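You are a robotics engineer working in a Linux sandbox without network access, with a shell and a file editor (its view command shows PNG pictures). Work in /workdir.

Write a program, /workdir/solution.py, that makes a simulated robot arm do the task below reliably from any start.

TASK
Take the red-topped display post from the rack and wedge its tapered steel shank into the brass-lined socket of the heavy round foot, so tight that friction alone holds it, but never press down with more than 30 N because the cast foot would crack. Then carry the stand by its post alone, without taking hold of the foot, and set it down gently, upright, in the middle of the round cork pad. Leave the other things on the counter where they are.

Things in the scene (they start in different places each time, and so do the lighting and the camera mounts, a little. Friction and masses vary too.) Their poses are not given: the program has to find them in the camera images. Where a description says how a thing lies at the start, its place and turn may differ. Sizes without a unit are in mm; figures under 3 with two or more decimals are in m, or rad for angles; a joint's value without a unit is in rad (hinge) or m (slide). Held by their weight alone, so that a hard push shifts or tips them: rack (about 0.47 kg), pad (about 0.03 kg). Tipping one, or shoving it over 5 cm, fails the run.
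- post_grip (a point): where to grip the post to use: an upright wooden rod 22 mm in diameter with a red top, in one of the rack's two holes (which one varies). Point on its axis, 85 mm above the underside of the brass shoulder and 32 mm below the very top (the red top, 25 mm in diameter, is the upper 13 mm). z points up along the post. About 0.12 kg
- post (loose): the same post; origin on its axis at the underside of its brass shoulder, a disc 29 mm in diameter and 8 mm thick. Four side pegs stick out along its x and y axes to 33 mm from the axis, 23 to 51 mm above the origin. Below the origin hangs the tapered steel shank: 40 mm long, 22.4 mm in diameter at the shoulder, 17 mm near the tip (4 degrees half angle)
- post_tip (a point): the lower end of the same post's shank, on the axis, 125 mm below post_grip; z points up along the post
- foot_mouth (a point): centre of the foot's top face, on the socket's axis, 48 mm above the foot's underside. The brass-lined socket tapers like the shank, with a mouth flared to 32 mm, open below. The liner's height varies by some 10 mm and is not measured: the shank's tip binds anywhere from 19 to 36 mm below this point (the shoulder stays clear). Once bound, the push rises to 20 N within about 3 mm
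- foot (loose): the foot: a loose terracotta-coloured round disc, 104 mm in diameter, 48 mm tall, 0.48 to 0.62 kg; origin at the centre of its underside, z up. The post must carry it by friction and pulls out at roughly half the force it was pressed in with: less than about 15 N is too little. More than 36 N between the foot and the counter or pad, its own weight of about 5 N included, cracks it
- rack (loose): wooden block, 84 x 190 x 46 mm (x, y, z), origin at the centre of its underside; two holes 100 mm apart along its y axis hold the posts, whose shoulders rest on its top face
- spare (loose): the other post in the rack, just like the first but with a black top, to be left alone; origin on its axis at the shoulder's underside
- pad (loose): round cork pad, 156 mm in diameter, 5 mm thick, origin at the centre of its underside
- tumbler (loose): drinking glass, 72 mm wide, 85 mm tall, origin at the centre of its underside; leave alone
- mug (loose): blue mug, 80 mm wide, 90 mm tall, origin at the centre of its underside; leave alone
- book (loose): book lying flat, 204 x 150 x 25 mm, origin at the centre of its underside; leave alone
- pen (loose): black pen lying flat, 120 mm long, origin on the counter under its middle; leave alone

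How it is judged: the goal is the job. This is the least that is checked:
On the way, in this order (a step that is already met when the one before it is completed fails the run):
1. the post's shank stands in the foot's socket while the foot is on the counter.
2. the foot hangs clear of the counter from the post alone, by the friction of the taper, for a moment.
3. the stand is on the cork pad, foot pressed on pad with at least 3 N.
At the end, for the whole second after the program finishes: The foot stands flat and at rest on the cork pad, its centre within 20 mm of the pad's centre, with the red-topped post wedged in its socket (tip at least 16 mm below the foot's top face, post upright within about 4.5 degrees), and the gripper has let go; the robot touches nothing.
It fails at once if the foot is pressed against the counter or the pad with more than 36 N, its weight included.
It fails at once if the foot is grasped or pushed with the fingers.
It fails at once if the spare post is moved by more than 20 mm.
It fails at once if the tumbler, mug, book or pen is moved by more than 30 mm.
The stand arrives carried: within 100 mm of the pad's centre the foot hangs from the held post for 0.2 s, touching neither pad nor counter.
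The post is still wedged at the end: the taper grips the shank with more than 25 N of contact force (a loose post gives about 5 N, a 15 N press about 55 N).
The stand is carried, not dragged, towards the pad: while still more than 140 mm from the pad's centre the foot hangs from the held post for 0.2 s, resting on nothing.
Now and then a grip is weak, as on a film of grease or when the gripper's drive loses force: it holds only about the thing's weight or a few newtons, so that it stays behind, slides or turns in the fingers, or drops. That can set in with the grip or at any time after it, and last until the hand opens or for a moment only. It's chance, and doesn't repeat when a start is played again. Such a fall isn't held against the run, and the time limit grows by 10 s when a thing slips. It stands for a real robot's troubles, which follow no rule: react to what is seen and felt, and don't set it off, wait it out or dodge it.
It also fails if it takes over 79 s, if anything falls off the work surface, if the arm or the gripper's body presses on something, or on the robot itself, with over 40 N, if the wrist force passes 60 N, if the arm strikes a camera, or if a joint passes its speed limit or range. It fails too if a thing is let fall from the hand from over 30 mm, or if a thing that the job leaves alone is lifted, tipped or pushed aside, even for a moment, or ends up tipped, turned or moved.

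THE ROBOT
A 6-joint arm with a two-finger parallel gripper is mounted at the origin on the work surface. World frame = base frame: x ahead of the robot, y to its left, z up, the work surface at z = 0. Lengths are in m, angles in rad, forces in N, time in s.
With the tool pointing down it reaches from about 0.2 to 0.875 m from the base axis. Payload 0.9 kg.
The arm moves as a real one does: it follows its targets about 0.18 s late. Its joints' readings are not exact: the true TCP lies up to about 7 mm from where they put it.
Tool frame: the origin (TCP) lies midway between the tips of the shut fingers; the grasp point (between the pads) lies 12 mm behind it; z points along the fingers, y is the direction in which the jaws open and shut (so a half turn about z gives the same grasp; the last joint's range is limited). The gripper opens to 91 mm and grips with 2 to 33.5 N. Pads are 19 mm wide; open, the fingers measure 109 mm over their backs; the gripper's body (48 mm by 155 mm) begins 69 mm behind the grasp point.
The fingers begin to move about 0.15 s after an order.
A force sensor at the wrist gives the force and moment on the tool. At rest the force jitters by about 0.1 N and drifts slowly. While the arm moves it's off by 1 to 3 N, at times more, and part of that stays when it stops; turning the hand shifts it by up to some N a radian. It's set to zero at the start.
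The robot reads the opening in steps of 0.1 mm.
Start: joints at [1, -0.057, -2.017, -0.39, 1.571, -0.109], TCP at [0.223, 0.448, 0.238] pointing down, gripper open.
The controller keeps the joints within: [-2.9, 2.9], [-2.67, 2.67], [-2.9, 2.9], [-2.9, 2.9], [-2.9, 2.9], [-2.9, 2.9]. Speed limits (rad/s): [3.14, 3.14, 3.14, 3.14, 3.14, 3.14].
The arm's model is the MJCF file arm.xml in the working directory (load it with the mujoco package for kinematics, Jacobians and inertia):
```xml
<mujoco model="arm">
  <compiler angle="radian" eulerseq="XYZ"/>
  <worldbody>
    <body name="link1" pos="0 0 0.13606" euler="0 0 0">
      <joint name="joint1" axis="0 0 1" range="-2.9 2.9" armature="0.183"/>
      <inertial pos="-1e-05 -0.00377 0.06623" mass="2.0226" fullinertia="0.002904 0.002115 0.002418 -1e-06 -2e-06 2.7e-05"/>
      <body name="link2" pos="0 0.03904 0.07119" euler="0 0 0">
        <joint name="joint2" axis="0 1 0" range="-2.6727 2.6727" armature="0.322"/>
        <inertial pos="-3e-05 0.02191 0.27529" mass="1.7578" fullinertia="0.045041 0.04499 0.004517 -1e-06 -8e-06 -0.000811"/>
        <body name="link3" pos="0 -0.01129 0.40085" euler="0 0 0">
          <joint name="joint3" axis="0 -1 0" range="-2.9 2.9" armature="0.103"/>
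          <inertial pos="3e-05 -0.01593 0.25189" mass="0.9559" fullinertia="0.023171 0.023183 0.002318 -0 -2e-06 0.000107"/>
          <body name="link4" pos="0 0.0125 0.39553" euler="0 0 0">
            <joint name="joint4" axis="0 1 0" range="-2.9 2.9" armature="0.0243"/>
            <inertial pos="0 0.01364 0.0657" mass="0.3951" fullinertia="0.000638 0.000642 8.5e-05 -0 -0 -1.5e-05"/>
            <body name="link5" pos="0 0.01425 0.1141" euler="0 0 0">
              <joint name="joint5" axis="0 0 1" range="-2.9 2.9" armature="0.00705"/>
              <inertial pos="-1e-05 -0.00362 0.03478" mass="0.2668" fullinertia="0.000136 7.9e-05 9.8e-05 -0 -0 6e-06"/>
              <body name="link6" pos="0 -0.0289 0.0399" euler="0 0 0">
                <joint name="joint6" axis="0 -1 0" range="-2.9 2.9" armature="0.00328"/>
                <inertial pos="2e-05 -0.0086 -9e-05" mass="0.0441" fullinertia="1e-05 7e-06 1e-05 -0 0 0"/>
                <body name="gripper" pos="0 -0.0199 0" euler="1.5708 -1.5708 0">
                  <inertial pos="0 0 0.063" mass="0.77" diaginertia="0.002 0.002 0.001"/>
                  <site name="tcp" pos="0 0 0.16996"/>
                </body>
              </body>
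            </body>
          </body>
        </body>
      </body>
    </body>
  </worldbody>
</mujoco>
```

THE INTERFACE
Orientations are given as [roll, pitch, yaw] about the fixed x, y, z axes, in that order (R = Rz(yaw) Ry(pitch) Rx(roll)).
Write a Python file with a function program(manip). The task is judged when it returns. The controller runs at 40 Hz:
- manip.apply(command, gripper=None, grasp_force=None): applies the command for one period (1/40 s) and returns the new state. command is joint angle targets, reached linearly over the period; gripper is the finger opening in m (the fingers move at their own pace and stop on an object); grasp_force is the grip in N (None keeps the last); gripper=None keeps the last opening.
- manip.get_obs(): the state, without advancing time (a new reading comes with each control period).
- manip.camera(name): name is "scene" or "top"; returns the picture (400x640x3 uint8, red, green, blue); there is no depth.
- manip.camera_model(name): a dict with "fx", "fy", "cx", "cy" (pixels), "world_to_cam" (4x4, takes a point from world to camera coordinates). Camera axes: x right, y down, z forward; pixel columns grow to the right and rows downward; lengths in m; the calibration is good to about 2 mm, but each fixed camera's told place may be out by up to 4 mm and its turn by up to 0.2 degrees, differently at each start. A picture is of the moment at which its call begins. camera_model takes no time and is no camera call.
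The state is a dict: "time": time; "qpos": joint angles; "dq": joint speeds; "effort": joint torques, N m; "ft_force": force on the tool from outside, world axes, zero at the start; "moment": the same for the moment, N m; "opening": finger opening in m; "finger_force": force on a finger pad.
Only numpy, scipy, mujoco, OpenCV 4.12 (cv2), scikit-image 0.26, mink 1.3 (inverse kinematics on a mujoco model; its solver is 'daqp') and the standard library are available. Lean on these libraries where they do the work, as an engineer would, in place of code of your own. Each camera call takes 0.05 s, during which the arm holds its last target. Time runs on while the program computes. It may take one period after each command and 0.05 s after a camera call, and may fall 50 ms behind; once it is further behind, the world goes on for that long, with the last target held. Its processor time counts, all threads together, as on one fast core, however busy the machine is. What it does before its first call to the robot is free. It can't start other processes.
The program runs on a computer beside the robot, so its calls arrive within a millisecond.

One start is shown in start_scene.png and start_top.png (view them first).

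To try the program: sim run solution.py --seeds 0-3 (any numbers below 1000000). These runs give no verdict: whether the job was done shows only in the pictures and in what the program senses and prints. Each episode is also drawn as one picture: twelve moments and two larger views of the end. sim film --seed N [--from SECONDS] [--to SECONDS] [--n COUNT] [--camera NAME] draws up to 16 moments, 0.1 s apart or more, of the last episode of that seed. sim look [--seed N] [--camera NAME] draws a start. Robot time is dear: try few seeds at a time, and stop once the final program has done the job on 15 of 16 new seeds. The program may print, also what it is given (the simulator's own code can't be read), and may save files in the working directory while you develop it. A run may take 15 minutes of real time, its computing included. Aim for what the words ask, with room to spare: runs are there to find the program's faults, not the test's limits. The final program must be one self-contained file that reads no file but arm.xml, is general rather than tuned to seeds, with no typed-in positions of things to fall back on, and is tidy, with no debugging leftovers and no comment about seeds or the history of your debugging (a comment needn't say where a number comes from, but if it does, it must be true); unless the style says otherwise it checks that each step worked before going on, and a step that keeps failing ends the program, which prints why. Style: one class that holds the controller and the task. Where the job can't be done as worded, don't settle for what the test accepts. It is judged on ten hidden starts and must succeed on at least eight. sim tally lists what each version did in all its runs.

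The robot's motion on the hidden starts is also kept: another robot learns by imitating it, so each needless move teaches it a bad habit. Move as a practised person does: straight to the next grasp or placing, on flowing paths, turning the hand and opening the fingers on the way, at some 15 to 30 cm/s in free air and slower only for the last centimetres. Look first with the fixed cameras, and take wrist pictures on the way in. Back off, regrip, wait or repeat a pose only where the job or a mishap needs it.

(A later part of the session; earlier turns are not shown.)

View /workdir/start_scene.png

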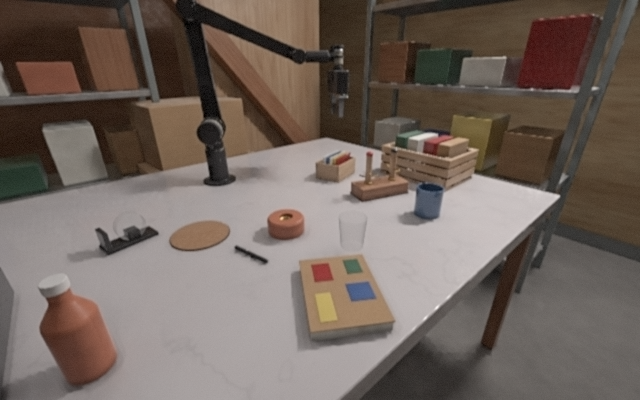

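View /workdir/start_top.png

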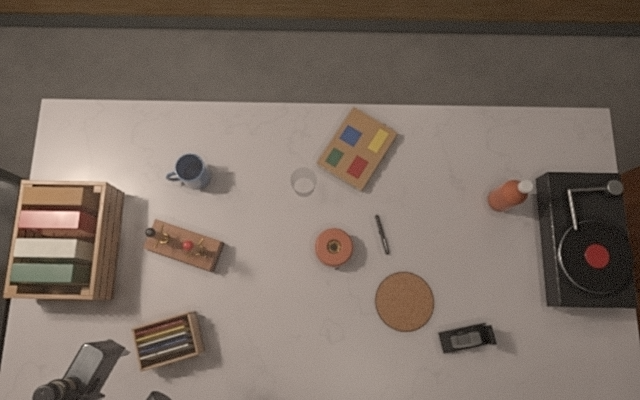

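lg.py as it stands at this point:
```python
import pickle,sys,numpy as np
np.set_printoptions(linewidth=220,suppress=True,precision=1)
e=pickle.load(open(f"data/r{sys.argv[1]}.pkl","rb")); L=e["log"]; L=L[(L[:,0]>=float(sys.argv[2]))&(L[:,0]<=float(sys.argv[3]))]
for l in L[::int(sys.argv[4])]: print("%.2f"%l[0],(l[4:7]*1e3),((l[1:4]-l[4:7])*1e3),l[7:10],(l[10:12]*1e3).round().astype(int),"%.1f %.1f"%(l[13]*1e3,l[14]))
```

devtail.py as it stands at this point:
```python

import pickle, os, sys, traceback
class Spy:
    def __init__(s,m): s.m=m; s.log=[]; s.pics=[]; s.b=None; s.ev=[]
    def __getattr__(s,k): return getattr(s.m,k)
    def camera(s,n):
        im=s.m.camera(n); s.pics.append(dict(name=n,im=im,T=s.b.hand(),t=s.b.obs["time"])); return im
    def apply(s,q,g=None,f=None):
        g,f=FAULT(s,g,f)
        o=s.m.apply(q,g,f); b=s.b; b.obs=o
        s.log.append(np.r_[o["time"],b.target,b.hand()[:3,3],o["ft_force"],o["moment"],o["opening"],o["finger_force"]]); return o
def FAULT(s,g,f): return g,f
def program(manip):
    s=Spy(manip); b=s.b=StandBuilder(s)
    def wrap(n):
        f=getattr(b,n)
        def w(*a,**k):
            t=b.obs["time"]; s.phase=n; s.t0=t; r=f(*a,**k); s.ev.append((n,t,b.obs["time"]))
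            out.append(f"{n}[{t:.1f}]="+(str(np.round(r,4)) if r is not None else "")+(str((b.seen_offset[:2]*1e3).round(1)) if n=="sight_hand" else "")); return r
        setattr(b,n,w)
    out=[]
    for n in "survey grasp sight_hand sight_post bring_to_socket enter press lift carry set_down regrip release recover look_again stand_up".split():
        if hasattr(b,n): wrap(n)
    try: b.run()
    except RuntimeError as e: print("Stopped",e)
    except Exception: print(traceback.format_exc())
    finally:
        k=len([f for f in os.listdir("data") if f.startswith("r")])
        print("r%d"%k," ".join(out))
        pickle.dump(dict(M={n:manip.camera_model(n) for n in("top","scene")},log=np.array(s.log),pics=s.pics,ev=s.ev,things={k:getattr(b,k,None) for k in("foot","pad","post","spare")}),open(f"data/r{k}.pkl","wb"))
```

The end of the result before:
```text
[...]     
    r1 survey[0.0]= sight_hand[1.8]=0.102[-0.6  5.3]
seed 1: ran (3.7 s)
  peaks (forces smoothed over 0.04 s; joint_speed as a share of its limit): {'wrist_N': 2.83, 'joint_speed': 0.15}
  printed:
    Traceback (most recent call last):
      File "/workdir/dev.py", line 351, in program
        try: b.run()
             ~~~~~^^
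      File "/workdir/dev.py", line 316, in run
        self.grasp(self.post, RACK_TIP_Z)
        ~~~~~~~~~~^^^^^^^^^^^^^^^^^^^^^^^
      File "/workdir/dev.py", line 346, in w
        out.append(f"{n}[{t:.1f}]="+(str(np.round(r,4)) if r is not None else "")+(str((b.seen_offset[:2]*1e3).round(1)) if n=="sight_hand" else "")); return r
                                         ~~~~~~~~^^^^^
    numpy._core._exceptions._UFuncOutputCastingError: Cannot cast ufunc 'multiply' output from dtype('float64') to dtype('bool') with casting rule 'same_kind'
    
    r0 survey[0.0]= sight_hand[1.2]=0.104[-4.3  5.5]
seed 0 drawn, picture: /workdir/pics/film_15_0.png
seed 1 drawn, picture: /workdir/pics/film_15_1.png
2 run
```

```bash
cd /workdir; rm data/r*; python3 - <<'E'
s=open("devtail.py").read()
s=s.replace('str(np.round(r,4))','str(np.round(r,4) if isinstance(r,(float,np.floating,np.ndarray)) else r)')
s=s.replace('k=len([f for f in os.listdir("data") if f.startswith("r")])','k=int(b.pad[0]*1e3)*1000+int(-b.pad[1]*1e3)')
open("devtail.py","w").write(s)
E
cat solution.py devtail.py > dev.py; sim run dev.py --seeds 0-1; python3 lg.py $(ls data | grep ^r | head -1 | tr -dc 0-9) 1.5 20 3
```

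```text
seed 0: ran (19.85 s)
  peaks (forces smoothed over 0.04 s; joint_speed as a share of its limit): {'wrist_N': 20.96, 'joint_speed': 0.18}
  printed:
    r388221 survey[0.0]= sight_hand[1.8]=0.102[-0.6  5.3] grasp[0.0]=True bring_to_socket[3.0]=True sight_hand[5.1]=0.0833[1.6 3.2] press[5.1]=False carry[13.7]= set_down[15.5]=
seed 1: ran (17.67 s)
  peaks (forces smoothed over 0.04 s; joint_speed as a share of its limit): {'wrist_N': 21.03, 'joint_speed': 0.21}
  printed:
    r469229 survey[0.0]= sight_hand[1.2]=0.104[-4.3  5.5] grasp[0.0]=True bring_to_socket[2.4]=True sight_hand[4.9]=0.0584[-1.2  6.6] press[4.9]=True carry[11.6]= set_down[13.2]=
seed 0 drawn, picture: /workdir/pics/film_17_0.png
seed 1 drawn, picture: /workdir/pics/film_17_1.png
2 run
1.50 [493.6 318.  214.3] [ 41.6 -19.5  -8.9] [ 1.1  0.7 -0. ] [  2 -37] 60.0 0.0
1.57 [511.9 308.9 210.4] [ 36.5 -16.7 -10.3] [0.7 0.2 0. ] [  6 -35] 60.0 0.0
1.65 [529.1 299.2 205.9] [ 28.3 -11.3 -11.6] [ 2.8 -1.8  0.4] [-216 -184] 60.0 0.0
1.73 [542.3 292.6 200.7] [ 19.4  -6.7 -12.4] [ 1.8  0.1 -0.3] [ -9 -62] 60.0 0.0
1.85 [555.8 286.3 191.5] [ 6.6 -0.8 -6.7] [ 1.9 -0.6 -0.5] [-35 -82] 60.0 0.0
1.93 [559.1 285.1 187.7] [ 3.3 -0.3 -5.9] [ 1.9 -0.2 -0.5] [-12 -57] 60.0 0.0
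2.00 [561.  284.9 185.3] [  1.5  -1.3 -10.2] [ 1.2 -0.2 -0.3] [ -6 -31] 60.0 0.0
2.08 [562.9 284.9 182.7] [ -0.2  -2.7 -17.9] [ 1.2 -0.2  0.4] [ -2 -49] 60.0 0.0
2.15 [563.5 284.3 176.5] [ -0.7  -3.  -22.5] [0.9 0.2 0.1] [ -6 -40] 60.0 0.0
2.23 [563.4 283.3 167.1] [ -0.5  -2.6 -24.1] [ 0.6 -0.4  0.3] [-12 -36] 60.0 0.0
2.30 [563.3 282.3 156.7] [ -0.3  -1.9 -24.5] [1.  0.4 0.3] [  0 -33] 60.0 0.0
2.38 [563.3 281.5 146.2] [ -0.4  -1.2 -22. ] [ 0.6 -0.5 -0.2] [-18 -30] 60.0 0.0
2.45 [563.2 281.  136.2] [ -0.2  -0.7 -16.4] [ 1.1  0.2 -0.4] [ -3 -33] 60.0 0.0
2.52 [562.9 280.7 128.4] [-0.  -0.4 -9.4] [ 0.8 -0.4 -0.4] [-11 -34] 60.0 0.0
2.60 [562.8 280.5 123.5] [ 0.1 -0.2 -4.5] [ 1.1 -0.4 -0.5] [ -5 -44] 60.0 0.0
2.67 [562.9 280.5 121.2] [-0.  -0.2 -2.2] [ 1.3 -0.1 -0.3] [-14 -35] 58.9 0.0
2.75 [563.1 280.5 120.2] [-0.1 -0.2 -1.2] [ 1.1 -0.2 -0.3] [-16 -40] 50.8 0.0
2.83 [563.1 280.4 119.8] [-0.2 -0.2 -0.8] [ 1.1 -0.3 -0.1] [-22 -35] 40.2 0.0
2.90 [563.1 280.4 119.6] [-0.2 -0.1 -0.6] [ 1.3 -0.4 -0.1] [-19 -41] 29.2 0.0
2.98 [563.2 280.3 119.5] [-0.3 -0.1 -0.3] [ 1.4 -0.5  0.1] [-38 -82] 22.6 33.5
3.05 [563.2 280.3 119.5] [-0.3 -0.   3. ] [ 1.4 -0.3  0.1] [-32 -70] 22.6 33.5
3.12 [562.9 280.1 119.5] [ 0.   0.1 10. ] [ 2.1 -0.3  0.2] [ -53 -184] 22.6 33.5
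3.20 [561.2 279.4 120.3] [ 2.   0.4 20.2] [ 1.3 -0.6 -2.5] [ -22 -154] 22.6 33.5
3.27 [561.1 279.2 126.4] [ 2.6 -0.2 28.9] [ 1.3 -0.1 -1.8] [  5 -91] 22.6 33.5
3.35 [561.8 279.2 137.3] [ 3.2 -2.3 36.6] [ 0.9 -0.9 -1.7] [ -8 -40] 22.6 33.5
3.42 [562.5 278.9 151.3] [ 4.9 -5.9 41.6] [ 0.7 -0.4 -1.6] [ -9 -39] 22.6 33.5
3.50 [563.4 279.  168. ] [  7.3 -11.4  39.4] [ 1.3  0.2 -1.8] [-14 -19] 22.6 33.5
3.58 [566.  276.  184.8] [  8.8 -15.1  31.9] [ 1.2 -0.2 -1. ] [ 13 -40] 22.6 33.5
3.65 [569.3 271.2 199. ] [ 10.  -17.7  22.7] [ 0.6  0.1 -1. ] [ 12 -25] 22.6 33.5
3.73 [573.  265.2 209.3] [ 11.7 -20.5  13.7] [ 0.4 -0.  -0.6] [  8 -24] 22.6 33.5
3.80 [577.6 257.4 215.7] [ 13.7 -25.    7.3] [ 1.1 -0.2 -0.4] [  7 -22] 22.6 33.5
3.88 [583.1 247.5 219. ] [ 14.8 -31.7   4. ] [ 1.4  0.7 -1. ] [ 40 -27] 22.6 33.5
3.95 [589.2 234.7 221. ] [ 12.6 -37.6   2. ] [ 1.   0.6 -1.2] [ 26 -36] 22.6 33.5
4.03 [595.1 219.1 221.6] [  6.6 -39.7   1.4] [ 1.   0.7 -1.8] [ 13 -34] 22.6 33.5
4.10 [599.2 202.1 222.9] [ -1.  -42.4   0.1] [ 2.  -0.4 -1. ] [  4 -98] 22.6 33.5
4.17 [600.  183.8 223.2] [ -6.6 -44.4  -0.2] [ 1.6 -0.7 -1.1] [  0 -83] 22.6 33.5
4.25 [598.1 164.6 223.3] [-10.2 -45.2  -0.3] [ 1.7 -0.6 -0.7] [  7 -81] 22.6 33.5
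4.33 [594.6 144.7 223.4] [-12.5 -45.4  -0.4] [ 0.7 -0.1 -1.1] [ -2 -48] 22.6 33.5
4.40 [590.  124.5 223.5] [-14.  -45.1  -0.5] [ 0.7  0.1 -1.3] [-11 -46] 22.6 33.5
4.47 [584.8 104.1 223.6] [-14.9 -44.5  -0.6] [ 1.5  0.5 -1.8] [ -1 -42] 22.6 33.5
4.55 [579.1  83.4 223.7] [-15.5 -43.7  -0.9] [ 1.8  0.5 -1.9] [-11 -48] 22.6 33.5
4.62 [573.   62.6 223.6] [-15.8 -42.7  -2.2] [ 1.8 -0.7 -1.2] [-15 -47] 22.6 33.5
4.70 [566.8  42.5 223.2] [-15.9 -42.2  -4.7] [ 0.9 -0.9 -0.8] [  1 -38] 22.6 33.5
4.78 [560.6  22.9 221.8] [-15.2 -40.   -8.3] [ 0.7 -0.9 -0.8] [-18 -36] 22.6 33.5
4.85 [554.5   3.8 219. ] [-13.3 -33.9 -12.2] [ 1.2 -1.2 -1.3] [-44 -32] 22.6 33.5
4.92 [549.1 -12.8 214.5] [-10.4 -25.3 -15.6] [ 1.3 -0.5 -0.7] [-52 -27] 22.6 33.5
5.00 [544.7 -26.  208.4] [ -7.3 -16.1 -18.1] [ 1.4 -1.3 -1.2] [-60 -11] 22.6 33.5
5.08 [541.4 -34.9 201.8] [ -4.4  -8.1 -17.6] [ 1.  -1.4 -1.5] [-81 -24] 22.6 33.5
5.20 [538.2 -41.2 190.4] [-1.3 -1.6 -8.3] [ 0.9 -1.  -2. ] [-34 -29] 22.6 33.5
5.28 [537.5 -42.3 186.5] [-1.1 -0.1 -7.2] [ 1.1 -0.7 -1.4] [-24 -39] 22.6 33.5
5.35 [537.2 -42.5 183.6] [-1.3  0.5 -7.2] [ 1.2 -0.1 -0.9] [-22 -40] 22.6 33.5
5.42 [536.8 -42.3 180.6] [-1.2  0.7 -7.2] [ 1.  -0.3 -1.3] [-13 -33] 22.6 33.5
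5.50 [536.3 -42.2 177.5] [-1.   0.9 -7.1] [ 0.9 -0.5 -1.3] [-13 -38] 22.6 33.5
5.58 [535.8 -42.1 174.5] [-0.8  1.  -7. ] [ 1.1 -0.3 -1.1] [-24 -31] 22.6 33.5
5.65 [535.5 -41.8 171.4] [-0.6  0.9 -6.9] [ 0.8 -0.2 -1. ] [-18 -28] 22.6 33.5
5.72 [535.2 -41.5 168.4] [-0.3  0.7 -5.8] [ 1.6 -0.6 -0.9] [-19 -43] 22.6 33.5
5.80 [534.9 -41.3 165.7] [-0.1  0.4 -4.1] [ 1.2 -0.1 -1.4] [ -5 -35] 22.6 33.5
5.88 [534.9 -41.2 163.7] [ 0.   0.3 -3.1] [ 1.4 -0.3 -1.2] [ -1 -46] 22.6 33.5
5.95 [534.9 -41.1 162.2] [-0.   0.2 -2.7] [ 1.5 -0.4 -1.2] [-16 -37] 22.6 33.5
6.03 [534.9 -41.  161. ] [-0.   0.1 -2.6] [ 1.2 -0.  -1.1] [-12 -40] 22.6 33.5
6.10 [534.9 -40.9 159.9] [-0.1  0.1 -2.5] [ 1.2  0.2 -1.3] [ -9 -39] 22.6 33.5
6.17 [534.9 -40.9 158.8] [-0.   0.  -2.5] [ 1.2 -0.1 -1.1] [-10 -43] 22.6 33.5
6.25 [534.9 -40.9 157.7] [-0.   0.  -2.4] [ 1.1 -0.3 -1.3] [-12 -37] 22.6 33.5
6.33 [534.9 -40.9 156.7] [-0.   0.  -2.4] [ 1.1 -0.2 -1.1] [  0 -41] 22.6 33.5
6.40 [534.9 -40.9 155.6] [-0.   0.  -2.4] [ 1.2 -0.2 -1.3] [ -1 -47] 22.6 33.5
6.47 [534.9 -40.9 154.6] [-0.   0.  -2.4] [ 1.1 -0.  -1. ] [-14 -54] 22.6 33.5
6.55 [535.  -40.9 153.6] [-0.1  0.  -2.5] [ 1.1 -0.5 -1.1] [-34 -93] 22.6 33.5
6.62 [535.  -40.9 152.6] [-0.1  0.  -2.6] [ 1.2 -0.3 -1. ] [-43 -99] 22.6 33.5
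6.70 [535.  -40.9 151.6] [-0.1  0.  -2.6] [ 1.7 -0.1 -0.9] [ -51 -123] 22.6 33.5
6.78 [535.3 -41.  150.8] [-0.3  0.1 -2.8] [ 1.4 -0.4 -0.6] [ -72 -149] 22.6 33.5
6.85 [535.2 -41.  149.6] [-0.2  0.  -2.7] [ 1.8 -0.4 -1.1] [-109 -200] 22.6 33.5
6.92 [535.2 -41.  148.5] [-0.1  0.  -2.6] [ 1.5 -0.2 -0.8] [-112 -218] 22.6 33.5
7.00 [535.2 -41.  147.4] [-0.1  0.  -2.6] [ 1.6 -0.4 -1. ] [-122 -214] 22.6 33.5
7.08 [535.2 -41.  146.3] [-0.1 -0.  -2.6] [ 1.7 -0.6 -0.9] [-143 -245] 22.6 33.5
7.15 [535.2 -41.  145.3] [-0.1 -0.  -2.6] [ 1.8 -0.5 -0.6] [-139 -242] 22.6 33.5
7.22 [535.3 -41.  144.2] [-0.  -0.1 -2.5] [ 2.  -0.5 -0.9] [-150 -267] 22.6 33.5
7.30 [535.3 -41.  143.1] [-0.  -0.1 -2.5] [ 2.1 -0.8 -1.1] [-163 -290] 22.6 33.5
7.38 [535.4 -41.  142.1] [ 0.  -0.1 -2.5] [ 2.2 -0.8 -0.9] [-164 -284] 22.6 33.5
7.45 [535.4 -41.  141. ] [ 0.  -0.2 -2.5] [ 2.2 -0.9 -1. ] [-181 -299] 22.6 33.5
7.53 [535.5 -41.  140. ] [ 0.  -0.2 -2.5] [ 2.4 -0.7 -0.9] [-179 -303] 22.6 33.5
7.60 [535.5 -41.1 138.9] [ 0.  -0.2 -2.5] [ 2.4 -0.7 -0.9] [-178 -310] 22.6 33.5
7.67 [535.6 -41.1 137.9] [ 0.  -0.2 -2.5] [ 2.2 -0.6 -0.8] [-181 -314] 22.6 33.5
7.75 [535.7 -41.1 136.9] [ 0.  -0.3 -2.6] [ 2.2 -0.6 -0.7] [-172 -300] 22.6 33.5
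7.83 [535.8 -41.1 135.9] [-0.  -0.3 -2.6] [ 2.2 -0.6 -0.3] [-157 -282] 22.6 33.5
7.90 [536.  -41.1 135. ] [-0.1 -0.3 -2.7] [ 2.1 -0.4  0.4] [-140 -254] 22.6 33.5
7.97 [536.2 -41.1 134.1] [-0.3 -0.3 -2.9] [ 1.7 -0.7  0.9] [-120 -193] 22.6 33.5
8.05 [536.3 -41.2 133.2] [-0.4 -0.3 -3. ] [ 1.7 -0.2  1.6] [ -88 -152] 22.6 33.5
8.12 [536.6 -41.2 132.5] [-0.6 -0.3 -3.2] [ 1.3 -0.2  2.9] [-40 -81] 22.6 33.5
8.20 [536.9 -41.2 131.9] [-0.9 -0.3 -3.5] [ 0.9 -0.2  4.5] [ 2 38] 22.6 33.5
8.28 [537.4 -40.9 131.5] [-1.4 -0.6 -3.9] [ 0.6 -0.2  6.3] [ 26 116] 22.6 33.5
8.35 [537.9 -40.6 131.3] [-2.  -0.9 -4.4] [-0.2 -0.5  8.1] [ 43 231] 22.6 33.5
8.43 [538.4 -40.4 131.1] [-2.5 -1.1 -4.9] [-0.6 -0.2  9.4] [ 90 367] 22.6 33.5
8.50 [538.7 -40.2 131. ] [-3.  -1.2 -5.3] [-0.8  0.  10.5] [116 463] 22.6 33.5
8.57 [539.  -39.9 130.9] [-3.4 -1.5 -5.8] [-1.2 -0.1 11.4] [131 542] 22.6 33.5
8.65 [539.3 -39.7 130.8] [-3.9 -1.7 -6.2] [-1.6 -0.3 12.4] [130 617] 22.6 33.5
8.72 [539.5 -39.6 130.7] [-4.2 -1.7 -6.6] [-1.9 -0.  13.5] [147 717] 22.6 33.5
8.80 [539.6 -39.6 130.6] [-4.5 -1.7 -6.9] [-2.1 -0.  14.2] [172 789] 22.6 33.5
8.88 [539.6 -39.5 130.5] [-4.8 -1.7 -7.2] [-2.6 -0.  14.9] [179 882] 22.6 33.5
8.95 [539.6 -39.5 130.5] [-5.1 -1.6 -7.5] [-2.9 -0.  15.7] [180 928] 22.6 33.5
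9.03 [539.6 -39.5 130.4] [-5.4 -1.6 -7.7] [-2.9 -0.1 16.3] [189 935] 22.6 33.5
9.10 [539.6 -39.5 130.3] [-5.6 -1.6 -7.9] [-3.  -0.1 16.7] [192 973] 22.6 33.5
9.18 [539.6 -39.5 130.2] [-5.9 -1.5 -8.1] [-3.2 -0.1 17.5] [ 197 1001] 22.6 33.5
9.25 [539.6 -39.5 130.2] [-6.1 -1.5 -8.3] [-3.3 -0.1 18.2] [ 205 1027] 22.6 33.5
9.32 [539.5 -39.5 130.1] [-6.4 -1.4 -8.4] [-3.3 -0.  18.9] [ 216 1038] 22.6 33.5
9.40 [539.5 -39.5 130. ] [-6.6 -1.4 -8.5] [-3.3 -0.1 19.4] [ 207 1058] 22.6 33.5
9.47 [539.5 -39.5 130. ] [-6.9 -1.3 -8.6] [-3.3 -0.1 19.9] [ 213 1055] 22.6 33.5
9.55 [539.4 -39.5 129.9] [-7.1 -1.3 -8.7] [-3.2 -0.1 19.6] [ 220 1035] 22.6 33.5
9.62 [539.3 -39.5 129.9] [-7.3 -1.2 -8.8] [-3.1 -0.1 19.9] [ 230 1055] 22.6 33.5
9.70 [539.2 -39.4 129.9] [-7.5 -1.1 -9. ] [-3.2 -0.3 19.9] [ 211 1038] 22.6 33.5
9.78 [539.1 -39.4 129.9] [-7.6 -1.1 -9.1] [-2.9 -0.4 19.8] [203 958] 22.6 33.5
9.85 [538.9 -39.5 129.9] [-7.7 -1.  -9.2] [-2.4 -0.3 19.9] [209 883] 22.6 33.5
9.93 [538.8 -39.5 129.9] [-7.9 -0.9 -9.4] [-2.1 -0.3 19.8] [188 822] 22.6 33.5
10.00 [538.7 -39.5 129.9] [-8.  -0.9 -9.5] [-2.  -0.4 19.8] [189 764] 22.6 33.5
10.07 [538.6 -39.5 129.8] [-8.1 -0.8 -9.6] [-1.9 -0.3 19.8] [189 718] 22.6 33.5
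10.15 [538.4 -39.5 129.8] [-8.1 -0.7 -9.7] [-1.6 -0.2 19.8] [189 667] 22.6 33.5
10.22 [538.4 -39.5 129.8] [-8.2 -0.7 -9.9] [-1.5 -0.2 19.9] [180 630] 22.6 33.5
10.30 [538.3 -39.5 129.8] [ -8.4  -0.6 -10. ] [-1.3 -0.4 19.9] [181 624] 22.6 33.5
10.38 [538.3 -39.5 129.8] [ -8.5  -0.6 -10.2] [-1.3 -0.4 19.8] [179 614] 22.6 33.5
10.45 [538.2 -39.5 129.8] [ -8.6  -0.5 -10.3] [-1.3 -0.2 19.7] [180 603] 22.6 33.5
10.53 [538.2 -39.5 129.8] [ -8.8  -0.5 -10.4] [-1.3 -0.3 19.7] [191 607] 22.6 33.5
10.60 [538.2 -39.5 129.8] [ -8.9  -0.4 -10.6] [-1.1 -0.2 19.8] [181 608] 22.6 33.5
10.68 [538.1 -39.5 129.8] [ -9.1  -0.4 -10.7] [-1.2 -0.3 19.8] [191 595] 22.6 33.5
10.75 [538.1 -39.5 129.8] [ -9.2  -0.3 -10.9] [-1.3 -0.2 19.8] [184 610] 22.6 33.5
10.82 [538.1 -39.5 129.8] [ -9.4  -0.3 -11. ] [-1.2 -0.3 19.8] [193 609] 22.6 33.5
10.90 [538.1 -39.5 129.8] [ -9.5  -0.2 -11.2] [-1.2 -0.2 19.8] [195 614] 22.6 33.5
10.97 [538.  -39.5 129.8] [ -9.6  -0.2 -11.3] [-1.2 -0.3 19.9] [194 596] 22.6 33.5
11.05 [538.  -39.5 129.8] [ -9.8  -0.1 -11.4] [-1.  -0.2 20. ] [190 572] 22.6 33.5
11.12 [537.9 -39.5 129.8] [ -9.8  -0.  -11.5] [-1.1 -0.3 20. ] [183 556] 22.6 33.5
11.20 [537.8 -39.5 129.8] [ -9.9   0.  -11.7] [-1.  -0.2 20.1] [179 540] 22.6 33.5
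11.28 [537.8 -39.5 129.8] [-10.    0.1 -11.8] [-1.1 -0.3 20.2] [174 528] 22.6 33.5
11.35 [537.7 -39.5 129.7] [-10.1   0.1 -11.9] [-1.  -0.3 20.2] [183 511] 22.6 33.5
11.43 [537.7 -39.5 129.7] [-10.2   0.2 -12. ] [-0.8 -0.3 20.3] [176 487] 22.6 33.5
11.50 [537.6 -39.5 129.7] [-10.3   0.2 -12.1] [-0.8 -0.2 20.3] [175 480] 22.6 33.5
11.57 [537.5 -39.5 129.7] [-10.4   0.3 -12.2] [-0.7 -0.3 20.4] [175 446] 22.6 33.5
11.65 [537.5 -39.5 129.7] [-10.4   0.4 -12.3] [-0.6 -0.2 20.5] [171 431] 22.6 33.5
11.72 [537.4 -39.6 129.7] [-10.5   0.4 -12.4] [-0.4 -0.3 20.4] [168 395] 22.6 33.5
11.80 [537.3 -39.6 129.7] [-10.5   0.5 -12.6] [-0.2 -0.2 20.4] [166 369] 22.6 33.5
11.88 [537.3 -39.6 129.7] [-10.6   0.6 -12.7] [-0.1 -0.3 20.1] [147 348] 22.6 33.5
11.95 [537.2 -39.6 129.7] [-10.6   0.6 -12.8] [ 0.2 -0.3 20.1] [156 331] 22.6 33.5
12.03 [537.1 -39.6 129.7] [-10.6   0.7 -12.9] [ 0.1 -0.4 20.1] [158 325] 22.6 33.5
12.10 [537.1 -39.7 129.7] [-10.7   0.8 -13. ] [ 0.2 -0.3 20.1] [137 302] 22.6 33.5
12.18 [537.  -39.7 129.7] [-10.7   0.8 -13.1] [ 0.3 -0.4 20.1] [143 293] 22.6 33.5
12.25 [537.  -39.7 129.7] [-10.7   0.9 -13.3] [ 0.3 -0.2 20.2] [139 281] 22.6 33.5
12.32 [536.9 -39.7 129.7] [-10.8   0.9 -13.4] [ 0.3 -0.1 20.1] [143 274] 22.6 33.5
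12.40 [536.9 -39.7 129.7] [-10.8   1.  -13.5] [ 0.3 -0.2 20.2] [143 255] 22.6 33.5
12.47 [536.8 -39.7 129.7] [-10.8   1.  -13.6] [ 0.3 -0.2 20.3] [141 250] 22.6 33.5
12.55 [536.8 -39.7 129.7] [-10.9   1.1 -13.8] [ 0.5 -0.2 20.2] [147 235] 22.6 33.5
12.62 [536.7 -39.7 129.7] [-10.9   1.1 -13.9] [ 0.6 -0.2 20.2] [136 225] 22.6 33.5
12.70 [536.7 -39.7 129.7] [-10.9   1.2 -14. ] [ 0.7 -0.2 20.1] [136 231] 22.6 33.5
12.78 [536.7 -39.8 129.7] [-11.    1.2 -14.1] [ 0.6 -0.1 20.1] [137 211] 22.6 33.5
12.85 [536.6 -39.8 129.7] [-11.    1.3 -14.2] [ 0.7 -0.1 20.2] [140 201] 22.6 33.5
12.93 [536.6 -39.8 129.7] [-11.    1.3 -14.4] [ 0.8 -0.2 20.1] [135 191] 22.6 33.5
13.00 [536.6 -39.8 129.7] [-11.    1.4 -14.5] [ 0.9 -0.3 20.1] [130 198] 22.6 33.5
13.07 [536.5 -39.8 129.7] [-11.1   1.4 -14.6] [ 1.  -0.2 20.1] [140 179] 22.6 33.5
13.15 [536.5 -39.8 129.7] [-11.1   1.4 -14.7] [ 1.1 -0.3 20.2] [142 182] 22.6 33.5
13.22 [536.5 -39.8 129.7] [-11.1   1.5 -14.9] [ 0.9 -0.3 20.2] [132 178] 22.6 33.5
13.30 [536.4 -39.8 129.7] [-11.1   1.5 -15. ] [ 1.  -0.4 20. ] [132 170] 22.6 33.5
13.38 [536.4 -39.7 129.7] [-11.2   1.5 -15.1] [ 1.  -0.3 20.1] [118 171] 22.6 33.5
13.45 [536.4 -39.7 129.7] [-11.2   1.6 -15.2] [ 0.8 -0.2 20.4] [116 174] 22.6 33.5
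13.53 [536.4 -39.7 129.7] [-11.3   1.6 -15.3] [ 0.8 -0.3 20.5] [129 182] 22.6 33.5
13.60 [536.4 -39.7 129.7] [-11.4   1.6 -15.5] [ 0.7 -0.3 20.7] [117 199] 22.6 33.5
13.68 [536.4 -39.7 129.6] [-11.4   1.6 -15.5] [ 0.7 -0.3 20.9] [123 209] 22.6 33.5
13.75 [536.4 -39.7 129.6] [-11.5   1.6 -14.7] [ 0.6 -0.4 21.1] [111 229] 22.6 33.5
13.82 [536.4 -39.7 129.6] [-11.5   1.5 -10.1] [ 0.9 -0.4 20.5] [ 99 195] 22.6 33.5
13.90 [535.7 -39.8 129.6] [-11.1   1.3  -1.6] [ 1.6 -0.5 19.8] [ -7 -97] 22.6 33.5
13.97 [532.6 -40.5 129.8] [-8.9  0.8 10.6] [ 6.5 -1.9 11.1] [ -360 -1173] 22.6 33.5
14.05 [526.  -39.2 130. ] [-4.8 -3.9 23.6] [ 2.1  0.2 -3.8] [ -45 -227] 22.6 33.5
14.12 [519.4 -37.9 132.6] [-1.7 -9.9 29.2] [ 0.4  0.1 -7.9] [ 31 120] 22.6 33.5
14.20 [515.4 -39.2 139.7] [ -2.  -14.5  26.2] [ 0.3  0.4 -7.1] [44 87] 22.6 33.5
14.28 [513.  -43.7 148.1] [ -5.3 -17.7  18.6] [ 1.3 -0.1 -6.5] [  33 -103] 22.6 33.5
14.35 [510.6 -50.2 155.6] [-11.  -22.1  11.1] [ 1.6  0.9 -6.6] [145 -83] 22.6 33.5
14.43 [507.1 -59.2 161.5] [-17.2 -26.2   5.2] [ 1.9  0.3 -6. ] [  53 -253] 22.6 33.5
14.50 [500.4 -70.2 164.2] [-20.3 -28.4   2.4] [ 2.   0.8 -5.4] [  71 -183] 22.6 33.5
14.57 [491.5 -82.2 164.7] [-21.2 -29.7   1.9] [ 1.4 -0.1 -6.3] [ 43 -72] 22.6 33.5
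14.65 [481.9 -95.2 164.8] [-21.5 -30.    1.9] [ 1.  -0.2 -6.5] [ -7 -32] 22.6 33.5
14.72 [ 471.9 -109.5  164.9] [-21.3 -28.9   1.8] [ 1.1 -1.  -6.5] [-58 -56] 22.6 33.5
14.80 [ 462.1 -123.5  165.1] [-21.2 -28.2   1.6] [ 1.1 -0.4 -6. ] [-27 -43] 22.6 33.5
14.88 [ 452.2 -136.9  165.1] [-21.2 -28.1   1.5] [ 1.4 -0.9 -7.2] [-24 -70] 22.6 33.5
14.95 [ 442.6 -149.5  165.1] [-21.4 -28.7   1.5] [ 0.8 -0.4 -6.7] [ -9 -42] 22.6 33.5
15.03 [ 433.  -162.1  165.1] [-21.6 -29.3   1.5] [ 0.8 -0.5 -6.9] [-10 -37] 22.6 33.5
15.10 [ 423.3 -175.1  165.2] [-21.3 -29.    1.5] [ 0.9  0.6 -6.1] [ -2 -61] 22.6 33.5
15.18 [ 413.8 -187.9  165.2] [-18.9 -25.9   1. ] [ 1.2  0.2 -6.3] [-12 -62] 22.6 33.5
15.25 [ 404.1 -201.1  165. ] [-13.9 -19.   -2.1] [ 0.6 -1.2 -6.5] [-148   10] 22.6 33.5
15.32 [ 396.7 -210.6  163.8] [ -9.2 -13.2  -6.7] [-0.  -0.7 -6.5] [-112   58] 22.6 33.5
15.40 [ 391.4 -217.7  161.2] [ -4.9  -7.4 -10.7] [ 0.2 -1.2 -5.8] [-147  147] 22.6 33.5
15.47 [ 388.6 -222.   157.3] [-2.1 -3.1 -9.7] [ 0.6 -1.4 -6.3] [-228   23] 22.6 33.5
15.55 [ 387.  -223.7  152.8] [-0.5 -1.4 -5.2] [ 0.8 -1.2 -7.3] [-94   5] 22.6 33.5
15.62 [ 386.4 -224.   149.8] [ 0.  -1.2 -2.1] [ 1.6 -0.1 -7. ] [ 22 -14] 22.6 33.5
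15.70 [ 387.3 -223.2  148.6] [-0.8 -2.  -1. ] [ 1.5  0.1 -6.6] [ 25 -87] 22.6 33.5
15.78 [ 387.7 -223.1  148.3] [-1.2 -2.1 -0.6] [ 1.3  0.  -6.7] [ 20 -61] 22.6 33.5
15.85 [ 387.4 -223.7  148. ] [-0.9 -1.4 -1.3] [ 1.  -0.  -6.5] [  1 -24] 22.6 33.5
15.93 [ 386.9 -224.6  147.6] [-0.4 -0.6 -1.8] [ 1.3  0.3 -6.9] [-12 -40] 22.6 33.5
16.00 [ 386.1 -225.7  146.9] [ 0.3  0.5 -2. ] [ 1.  -0.1 -6.4] [-37 -11] 22.6 33.5
16.07 [ 385.7 -226.3  146.1] [ 0.7  1.2 -2. ] [ 1.2 -0.4 -6.5] [-40 -26] 22.6 33.5
16.15 [ 385.9 -226.1  145.2] [ 0.6  1.  -2. ] [ 1.  -0.4 -6.7] [-24 -22] 22.6 33.5
16.23 [ 386.1 -225.7  144.3] [ 0.4  0.6 -2. ] [ 1.2 -0.3 -6.6] [ -7 -35] 22.6 33.5
16.30 [ 386.7 -224.9  143.4] [-0.3 -0.2 -2. ] [ 1.2 -0.5 -6.6] [-13 -41] 22.6 33.5
16.38 [ 386.9 -224.6  142.5] [-0.4 -0.5 -2.1] [ 0.8 -0.4 -6.4] [ 11 -36] 22.6 33.5
16.45 [ 387.1 -224.2  141.6] [-0.6 -0.9 -2. ] [ 1.3  0.3 -6.6] [ 16 -65] 22.6 33.5
16.52 [ 386.8 -224.6  140.7] [-0.4 -0.6 -2. ] [ 1.2 -0.1 -6.6] [-16 -39] 22.6 33.5
16.60 [ 386.6 -224.9  139.8] [-0.1 -0.2 -2.1] [ 1.2 -0.2 -6.5] [ -7 -43] 22.6 33.5
16.68 [ 386.3 -225.3  138.9] [ 0.2  0.2 -2.1] [ 1.  -0.  -6.5] [-10 -40] 22.6 33.5
16.75 [ 386.1 -225.6  138. ] [ 0.4  0.4 -2. ] [ 0.8 -0.1 -6.7] [-29 -23] 22.6 33.5
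16.82 [ 386.1 -225.6  137.1] [ 0.3  0.4 -2. ] [ 1.3 -0.1 -6.6] [-12 -31] 22.6 33.5
16.90 [ 386.1 -225.6  136.2] [ 0.3  0.5 -2.1] [ 1.6 -0.3 -6.5] [-15 -42] 22.6 33.5
16.98 [ 386.2 -225.5  135.3] [ 0.2  0.4 -2. ] [ 1.  -0.5 -6.6] [-22 -34] 22.6 33.5
17.05 [ 386.6 -225.9  135.1] [-0.1  0.8  0. ] [ 0.5  0.2 -3.1] [147 174] 22.6 33.5
17.12 [ 386.7 -225.8  135.1] [-0.3  0.6  0. ] [ 0.2  0.3 -3.2] [132 185] 22.6 33.5
17.20 [ 386.7 -225.8  135.1] [-0.3  0.6  0. ] [ 0.3  0.2 -3.3] [113 178] 22.6 33.5
17.27 [ 386.6 -225.8  135.1] [-0.2  0.6  0. ] [ 0.4  0.2 -2.3] [ 99 156] 22.6 33.5
17.35 [ 386.6 -225.7  135.1] [-0.2  0.6  0.1] [ 0.5  0.1 -1.5] [ 82 126] 22.6 33.5
17.43 [ 386.5 -225.7  135.1] [-0.1  0.5  0.1] [ 0.5 -0.1 -1.6] [58 82] 22.6 33.5
17.50 [ 386.5 -225.6  135.1] [-0.   0.5  0.1] [ 0.6 -0.4 -1.9] [25 53] 22.6 33.5
17.57 [ 386.4 -225.6  135.1] [0.1 0.5 0.1] [ 0.7 -0.4 -2.2] [15 24] 22.6 33.5
17.65 [ 386.4 -225.6  135.1] [0.1 0.4 0.1] [ 0.8 -0.5 -2.5] [-7 10] 22.6 33.5
17.73 [ 386.7 -225.8  135.7] [-0.3  0.6 -0.6] [ 0.9 -0.2 -0. ] [-18 -38] 28.6 0.0
17.80 [ 386.8 -225.8  135.9] [-0.4  0.6 -0.8] [ 1.  0. -0.] [ -7 -21] 38.7 0.0
17.88 [ 386.9 -225.7  136. ] [-0.4  0.5 -0.6] [ 1.  -0.  -0.2] [ -4 -25] 49.6 0.0
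17.95 [ 386.9 -225.6  136.1] [-0.4  0.4  2.4] [1.1 0.  0. ] [-11 -30] 57.7 0.0
18.02 [ 386.5 -225.2  136.7] [-0.   0.1  8.5] [ 1.2 -0.2 -0.3] [ -8 -42] 59.5 0.0
18.10 [ 386.2 -225.1  139.7] [ 0.2 -0.1 15.9] [ 0.8 -0.3 -0.4] [-21 -36] 59.8 0.0
18.18 [ 386.2 -225.2  145.9] [ 0.3  0.  23.7] [ 1.  -0.5 -1.1] [-17 -34] 60.0 0.0
18.25 [ 386.4 -225.2  155.5] [ 0.1  0.  30.3] [ 0.6 -0.7 -1. ] [-13 -42] 60.0 0.0
18.32 [ 386.6 -225.4  168.1] [-0.2  0.3 30.5] [ 1.5 -0.3  0.4] [-23 -38] 60.0 0.0
18.40 [ 387.  -225.7  181.7] [-0.5  0.6 26.1] [ 1.3 -0.1  0.3] [-12 -52] 60.0 0.0
18.48 [ 387.2 -225.8  193.9] [-0.7  0.7 19.5] [ 1.4 -0.1 -0.1] [ -3 -47] 60.0 0.0
18.55 [ 387.2 -225.7  203.4] [-0.8  0.6 11.8] [ 0.7 -0.1  0.7] [ -6 -32] 60.0 0.0
```

```bash
cd /workdir; sed -i 's/o\["opening"\],o\["finger_force"\]\]); return o/o["opening"],o["finger_force"],q,o["qpos"],o["effort"],o["dq"]]); return o/' devtail.py; rm data/r*; cat solution.py devtail.py > dev.py; sim run dev.py --seeds 2-3; cat > idk.py <<'E'
import pickle,glob,numpy as np,mujoco
np.set_printoptions(linewidth=220,suppress=True,precision=2)
M=mujoco.MjModel.from_xml_path("arm.xml");d=mujoco.MjData(M)
for f in glob.glob("data/r*"):
    e=pickle.load(open(f,"rb"));L=e["log"]; t0,t1=[v[1:] for v in e["ev"] if v[0]=="press"][0]
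    L=L[(L[:,0]>t0+1)&(L[:,0]<t1)]; print(f)
    for l in L[::10]:
        d.qpos[:]=l[21:27];mujoco.mj_forward(M,d); jp=np.zeros((3,6));jr=jp.copy();mujoco.mj_jacSite(M,d,jp,jr,0)
        R=d.site_xmat.reshape(3,3)
        print("%.1f"%l[0],l[7:10],"err",(l[15:21]-l[21:27])*1e3,"tau",l[27:33]-d.qfrc_bias,"Jz",jp[2,1:5],"tilt",np.degrees(R[:2,2]))
E
python3 idk.py
```

```text
seed 2: ran (18.32 s)
  peaks (forces smoothed over 0.04 s; joint_speed as a share of its limit): {'wrist_N': 20.6, 'joint_speed': 0.19}
  printed:
    r533394 survey[0.0]= sight_hand[1.6]=0.0877[0.4 4.5] grasp[0.0]=True bring_to_socket[2.8]=True sight_hand[4.7]=0.0703[3.3 4.5] press[4.7]=True carry[11.9]= set_down[13.9]=
seed 3: ran (19.8 s)
  peaks (forces smoothed over 0.04 s; joint_speed as a share of its limit): {'wrist_N': 20.75, 'joint_speed': 0.16}
  printed:
    r544239 survey[0.0]= sight_hand[1.9]=0.0912[-2.   3.8] grasp[0.0]=True bring_to_socket[3.0]=True sight_hand[4.5]=0.087[-0.1  2.1] press[4.5]=False carry[13.2]= set_down[15.4]=
seed 2 drawn, picture: /workdir/pics/film_19_2.png
seed 3 drawn, picture: /workdir/pics/film_19_3.png
2 run
data/r533394.pkl
5.7 [ 0.11 -0.46 -0.84] err [-0.02  3.43 -2.86 -6.09 -0.1   0.04] tau [-0.56  1.23 -0.41 -0.52  0.03 -0.03] Jz [-0.61  0.49 -0.15  0.  ] tilt [0.01 0.  ]
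6.0 [-0.25 -0.13 -1.01] err [ 0.    3.4  -2.64 -5.95 -0.1   0.03] tau [-0.57  1.24 -0.43 -0.51  0.02 -0.07] Jz [-0.61  0.49 -0.15  0.  ] tilt [0.01 0.  ]
6.2 [ 0.26 -0.29 -0.82] err [-0.    3.48 -2.69 -5.69 -0.1   0.02] tau [-0.54  1.41 -0.6  -0.42 -0.   -0.05] Jz [-0.61  0.48 -0.15  0.  ] tilt [ 0.03 -0.  ]
6.5 [ 0.35 -0.46 -0.69] err [-0.    3.72 -2.66 -5.45 -0.08  0.02] tau [-0.54  1.56 -0.86 -0.22 -0.03 -0.04] Jz [-0.61  0.48 -0.15  0.  ] tilt [ 0.05 -0.01]
6.7 [ 0.99 -0.41 -1.15] err [ 0.11  3.85 -2.34 -5.47  0.05 -0.02] tau [-0.46  1.56 -1.05 -0.15 -0.02 -0.07] Jz [-0.61  0.48 -0.15 -0.  ] tilt [ 0.04 -0.01]
7.0 [ 0.85 -0.79 -0.79] err [ 0.07  3.96 -2.07 -5.55  0.06 -0.07] tau [-0.42  1.61 -1.11 -0.09 -0.01 -0.06] Jz [-0.61  0.48 -0.15 -0.  ] tilt [ 0.03 -0.01]
7.2 [ 0.72 -0.69 -0.67] err [ 0.    4.05 -1.88 -5.61  0.06 -0.07] tau [-0.42  1.68 -1.18 -0.03 -0.01 -0.07] Jz [-0.61  0.48 -0.15 -0.  ] tilt [ 0.02 -0.01]
7.5 [ 0.83 -0.73 -0.53] err [-0.06  4.14 -1.81 -5.63  0.06 -0.05] tau [-0.46  1.75 -1.29 -0.02  0.01 -0.07] Jz [-0.61  0.47 -0.15 -0.  ] tilt [ 0.02 -0.01]
7.7 [ 0.52 -0.73  0.44] err [-0.12  4.36 -2.16 -5.43  0.02 -0.03] tau [-0.52  2.48 -1.65  0.03  0.03 -0.06] Jz [-0.61  0.47 -0.15 -0.  ] tilt [ 0.06 -0.02]
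8.0 [-0.24 -0.21  4.62] err [-0.34  4.66 -3.29 -4.4  -4.64 -0.01] tau [-0.57  4.45 -2.81  0.37 -0.08 -0.03] Jz [-0.61  0.47 -0.15  0.  ] tilt [0.27 0.19]
8.2 [-2.   -0.03  9.08] err [-2.32  5.2  -5.27 -2.77 -2.92 -2.61] tau [-0.61  6.83 -4.08  0.59 -0.07 -0.06] Jz [-0.61  0.47 -0.16  0.  ] tilt [0.47 0.03]
8.5 [-3.22  0.49 12.61] err [-2.69  5.76 -7.14 -1.93 -2.87 -2.63] tau [-0.62  8.55 -4.73  0.64 -0.05 -0.04] Jz [-0.61  0.47 -0.16  0.  ] tilt [ 0.65 -0.03]
8.7 [-4.14  0.64 14.9 ] err [-2.7   6.   -8.74 -0.96 -2.96 -2.65] tau [-0.64  9.46 -5.42  0.75 -0.06 -0.09] Jz [-0.61  0.47 -0.16  0.  ] tilt [ 0.8  -0.07]
9.0 [-4.63  0.76 17.79] err [ -2.72   5.44 -10.45   0.4   -3.02  -2.67] tau [-0.63  9.01 -6.38  1.06 -0.05 -0.05] Jz [-0.61  0.47 -0.16  0.  ] tilt [ 0.94 -0.11]
9.2 [-4.    0.47 18.17] err [ -2.73   5.14 -11.58   1.75  -3.    -2.69] tau [-0.63  9.27 -6.93  1.35 -0.06 -0.06] Jz [-0.61  0.47 -0.16  0.  ] tilt [ 1.06 -0.14]
9.5 [-3.28  0.26 18.46] err [ -2.73   5.49 -12.02   3.05  -3.23  -2.71] tau [-0.64  9.37 -7.32  1.6  -0.06 -0.11] Jz [-0.61  0.47 -0.16  0.  ] tilt [ 1.18 -0.17]
9.7 [-3.26  0.18 18.9 ] err [ -2.72   5.69 -12.18   5.49  -3.26  -2.72] tau [-0.64  9.59 -7.53  1.69 -0.04 -0.06] Jz [-0.61  0.47 -0.16  0.  ] tilt [ 1.33 -0.21]
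10.0 [-2.56 -0.09 18.99] err [ -2.72   6.01 -12.66   6.26  -3.25  -2.73] tau [-0.66  9.79 -7.95  1.9  -0.08 -0.08] Jz [-0.61  0.47 -0.16  0.  ] tilt [ 1.42 -0.24]
10.2 [-2.14 -0.04 19.08] err [ -2.64   6.36 -13.12   6.87  -3.28  -2.73] tau [-0.57  9.98 -8.23  2.04 -0.03 -0.06] Jz [-0.61  0.47 -0.16  0.  ] tilt [ 1.5  -0.26]
10.5 [-2.18 -0.07 18.98] err [ -2.62   6.44 -14.2    6.87  -3.29  -2.71] tau [-0.6   9.96 -8.25  2.03 -0.08 -0.07] Jz [-0.61  0.47 -0.16  0.  ] tilt [ 1.56 -0.28]
10.7 [-2.08  0.13 19.14] err [ -2.6    6.44 -15.38   6.84  -3.29  -2.7 ] tau [-0.6  10.01 -8.21  1.99 -0.06 -0.08] Jz [-0.61  0.47 -0.16  0.  ] tilt [ 1.63 -0.3 ]
11.0 [-1.87 -0.15 19.55] err [ -2.58   6.54 -16.23   7.13  -3.29  -2.68] tau [-0.6  10.21 -8.44  2.09 -0.03 -0.09] Jz [-0.61  0.47 -0.16  0.  ] tilt [ 1.69 -0.32]
11.2 [-1.52 -0.3  19.89] err [ -2.56   6.8  -16.65   7.7   -3.28  -2.66] tau [-0.57 10.49 -8.74  2.22 -0.05 -0.07] Jz [-0.61  0.47 -0.16  0.  ] tilt [ 1.76 -0.34]
11.5 [-1.51 -0.44 20.17] err [ -2.53   7.03 -17.01   8.2   -3.29  -2.63] tau [-0.54 10.63 -9.04  2.32 -0.05 -0.05] Jz [-0.61  0.47 -0.16  0.  ] tilt [ 1.82 -0.36]
11.7 [-1.06 -0.46 20.5 ] err [ -2.5    7.25 -17.32   8.63  -3.29  -2.61] tau [-0.51 10.84 -9.29  2.41 -0.05 -0.09] Jz [-0.61  0.47 -0.16  0.  ] tilt [ 1.87 -0.37]
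data/r544239.pkl
5.6 [ 0.5  -0.49 -1.41] err [ 0.2   3.77 -2.94 -6.55 -0.15  0.09] tau [ 0.56  1.18 -0.44 -0.5   0.03  0.08] Jz [-0.56  0.48 -0.15  0.  ] tilt [0.01 0.01]
5.8 [ 0.69 -0.49 -1.42] err [-0.    3.74 -2.76 -6.42 -0.15  0.03] tau [ 0.58  1.19 -0.41 -0.5  -0.04  0.05] Jz [-0.56  0.48 -0.15  0.  ] tilt [0.   0.01]
6.1 [ 0.34 -0.4  -1.39] err [-0.03  3.76 -2.69 -6.43 -0.15  0.02] tau [ 0.55  1.19 -0.43 -0.52 -0.04  0.05] Jz [-0.56  0.48 -0.15  0.  ] tilt [0.   0.01]
6.3 [ 0.31 -0.39 -1.25] err [-0.01  3.83 -2.67 -6.38 -0.62  0.02] tau [ 0.54  1.21 -0.45 -0.5  -0.07  0.07] Jz [-0.56  0.47 -0.15  0.  ] tilt [0.   0.04]
6.6 [ 0.3  -0.28 -1.08] err [-0.06  3.92 -2.64 -6.37 -2.25 -0.02] tau [ 0.52  1.25 -0.47 -0.49 -0.05  0.07] Jz [-0.56  0.47 -0.15  0.  ] tilt [0.   0.13]
6.8 [ 0.11 -0.5  -1.51] err [-0.06  3.97 -2.5  -6.4  -1.46 -0.  ] tau [ 0.5   1.2  -0.5  -0.46 -0.08  0.05] Jz [-0.56  0.47 -0.15  0.  ] tilt [-0.    0.08]
7.1 [ 0.25 -0.78 -1.23] err [-0.27  4.03 -2.43 -6.4  -0.51  0.02] tau [ 0.45  1.26 -0.48 -0.47 -0.05  0.04] Jz [-0.56  0.47 -0.15  0.  ] tilt [0.   0.03]
7.3 [ 0.38 -0.75 -1.46] err [-0.67  4.12 -2.39 -6.37 -0.1   0.03] tau [ 0.12  1.27 -0.57 -0.44 -0.07  0.05] Jz [-0.56  0.47 -0.15  0.  ] tilt [0.01 0.01]
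7.6 [ 0.46 -0.66 -0.98] err [-0.68  4.3  -2.52 -6.27 -0.09 -0.01] tau [-0.25  1.56 -0.74 -0.38 -0.06  0.02] Jz [-0.56  0.46 -0.15  0.  ] tilt [0.03 0.01]
7.8 [ 0.29 -0.63  0.87] err [-1.69  4.6  -3.09 -5.6  -0.    0.01] tau [-0.59  2.4  -1.44 -0.1  -0.05  0.05] Jz [-0.56  0.46 -0.15  0.  ] tilt [0.12 0.01]
8.1 [-0.15  0.08  4.76] err [-1.32  4.85 -3.95 -4.35 -0.57 -1.65] tau [-1.    4.31 -2.88  0.34 -0.12  0.04] Jz [-0.56  0.46 -0.15  0.  ] tilt [0.25 0.05]
8.3 [-1.54  0.5   9.03] err [-0.8   5.44 -5.92 -2.21 -2.   -1.27] tau [-1.05  6.51 -4.18  0.74 -0.35  0.01] Jz [-0.56  0.46 -0.16  0.  ] tilt [0.52 0.15]
8.6 [-2.68  0.84 12.28] err [-0.19  6.04 -7.72 -0.62 -2.95 -1.02] tau [-0.71  8.16 -5.06  0.94 -0.41  0.02] Jz [-0.56  0.46 -0.16  0.  ] tilt [0.74 0.21]
8.8 [-3.7   1.05 14.7 ] err [ 0.39  6.43 -9.15  0.66 -3.33 -0.96] tau [-0.47  9.32 -5.73  1.12 -0.45  0.02] Jz [-0.56  0.46 -0.16  0.  ] tilt [0.92 0.25]
9.1 [-3.55  0.97 16.29] err [  0.6    6.72 -10.27   1.91  -3.27  -1.  ] tau [-0.39  9.93 -6.36  1.36 -0.46  0.05] Jz [-0.56  0.46 -0.16  0.  ] tilt [1.07 0.25]
9.3 [-3.74  0.54 17.66] err [  0.82   6.67 -11.27   3.3   -3.2   -1.09] tau [-0.24 10.   -6.89  1.61 -0.49  0.03] Jz [-0.56  0.46 -0.16  0.  ] tilt [1.2  0.26]
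9.6 [-3.95  0.28 19.32] err [  0.95   6.17 -11.99   6.22  -3.15  -1.1 ] tau [-0.16  9.52 -7.39  1.74 -0.46  0.02] Jz [-0.56  0.46 -0.16  0.  ] tilt [1.38 0.27]
9.8 [-3.3   0.08 19.61] err [  1.18   5.88 -12.78   7.23  -2.91  -1.19] tau [-0.01  9.53 -7.85  1.94 -0.44  0.02] Jz [-0.56  0.46 -0.16  0.  ] tilt [1.47 0.26]
10.1 [-2.61  0.1  19.48] err [  1.39   6.05 -13.28   7.73  -2.48  -1.26] tau [ 0.14  9.47 -8.02  2.06 -0.4  -0.01] Jz [-0.56  0.46 -0.16  0.  ] tilt [1.54 0.24]
10.3 [-2.59 -0.24 19.26] err [  1.54   6.09 -14.15   7.75  -2.1   -1.28] tau [ 0.24  9.36 -8.01  2.1  -0.32  0.02] Jz [-0.56  0.46 -0.16  0.  ] tilt [1.59 0.22]
10.6 [-2.5  -0.27 19.12] err [  1.67   6.09 -15.2    7.74  -1.84  -1.31] tau [ 0.29  9.3  -8.02  2.07 -0.3   0.03] Jz [-0.56  0.46 -0.16  0.  ] tilt [1.65 0.21]
10.8 [-2.33 -0.48 19.51] err [  1.78   6.21 -16.04   7.96  -1.63  -1.33] tau [ 0.38  9.51 -8.23  2.17 -0.31  0.01] Jz [-0.56  0.46 -0.16  0.  ] tilt [1.72 0.2 ]
11.1 [-1.97 -0.53 19.77] err [  1.89   6.43 -16.46   8.49  -1.37  -1.35] tau [ 0.44  9.76 -8.51  2.3  -0.25  0.02] Jz [-0.56  0.46 -0.16  0.  ] tilt [1.79 0.19]
11.3 [-1.72 -0.69 19.92] err [  1.98   6.63 -16.83   8.94  -1.17  -1.39] tau [ 0.5   9.95 -8.79  2.39 -0.22  0.02] Jz [-0.56  0.46 -0.16  0.  ] tilt [1.85 0.19]
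11.6 [-1.63 -0.63 20.27] err [  2.07   6.85 -17.18   9.29  -0.98  -1.4 ] tau [ 0.57 10.15 -9.    2.45 -0.2  -0.  ] Jz [-0.56  0.46 -0.16  0.  ] tilt [1.9  0.18]
11.8 [-1.31 -0.69 20.21] err [  2.22   7.09 -17.39   9.57  -0.88  -1.42] tau [ 0.58 10.16 -9.14  2.53 -0.22  0.02] Jz [-0.56  0.46 -0.16  0.  ] tilt [1.94 0.17]
12.1 [-0.98 -0.7  20.13] err [  2.49   7.54 -17.52   9.73  -0.88  -1.41] tau [ 0.57 10.18 -9.27  2.59 -0.21  0.03] Jz [-0.56  0.46 -0.16  0.  ] tilt [1.99 0.18]
12.3 [-0.66 -0.62 20.08] err [  2.76   8.02 -17.61   9.88  -0.89  -1.39] tau [ 0.55 10.25 -9.36  2.65 -0.2   0.01] Jz [-0.56  0.46 -0.16  0.  ] tilt [2.03 0.18]
12.6 [-0.54 -0.5  20.17] err [  3.03   8.53 -17.69   9.98  -0.89  -1.38] tau [ 0.62 10.4  -9.44  2.67 -0.18  0.03] Jz [-0.56  0.46 -0.16  0.  ] tilt [2.07 0.18]
12.8 [-0.5  -0.54 20.11] err [  3.32   9.09 -17.74  10.05  -0.9   -1.37] tau [ 0.61 10.67 -9.46  2.68 -0.17  0.03] Jz [-0.56  0.46 -0.16  0.  ] tilt [2.1  0.19]
13.1 [-0.49 -0.55 19.96] err [  3.55   9.66 -17.78  10.11  -0.89  -1.36] tau [ 0.58 10.99 -9.48  2.7  -0.2   0.01] Jz [-0.56  0.46 -0.16  0.  ] tilt [2.14 0.19]
```

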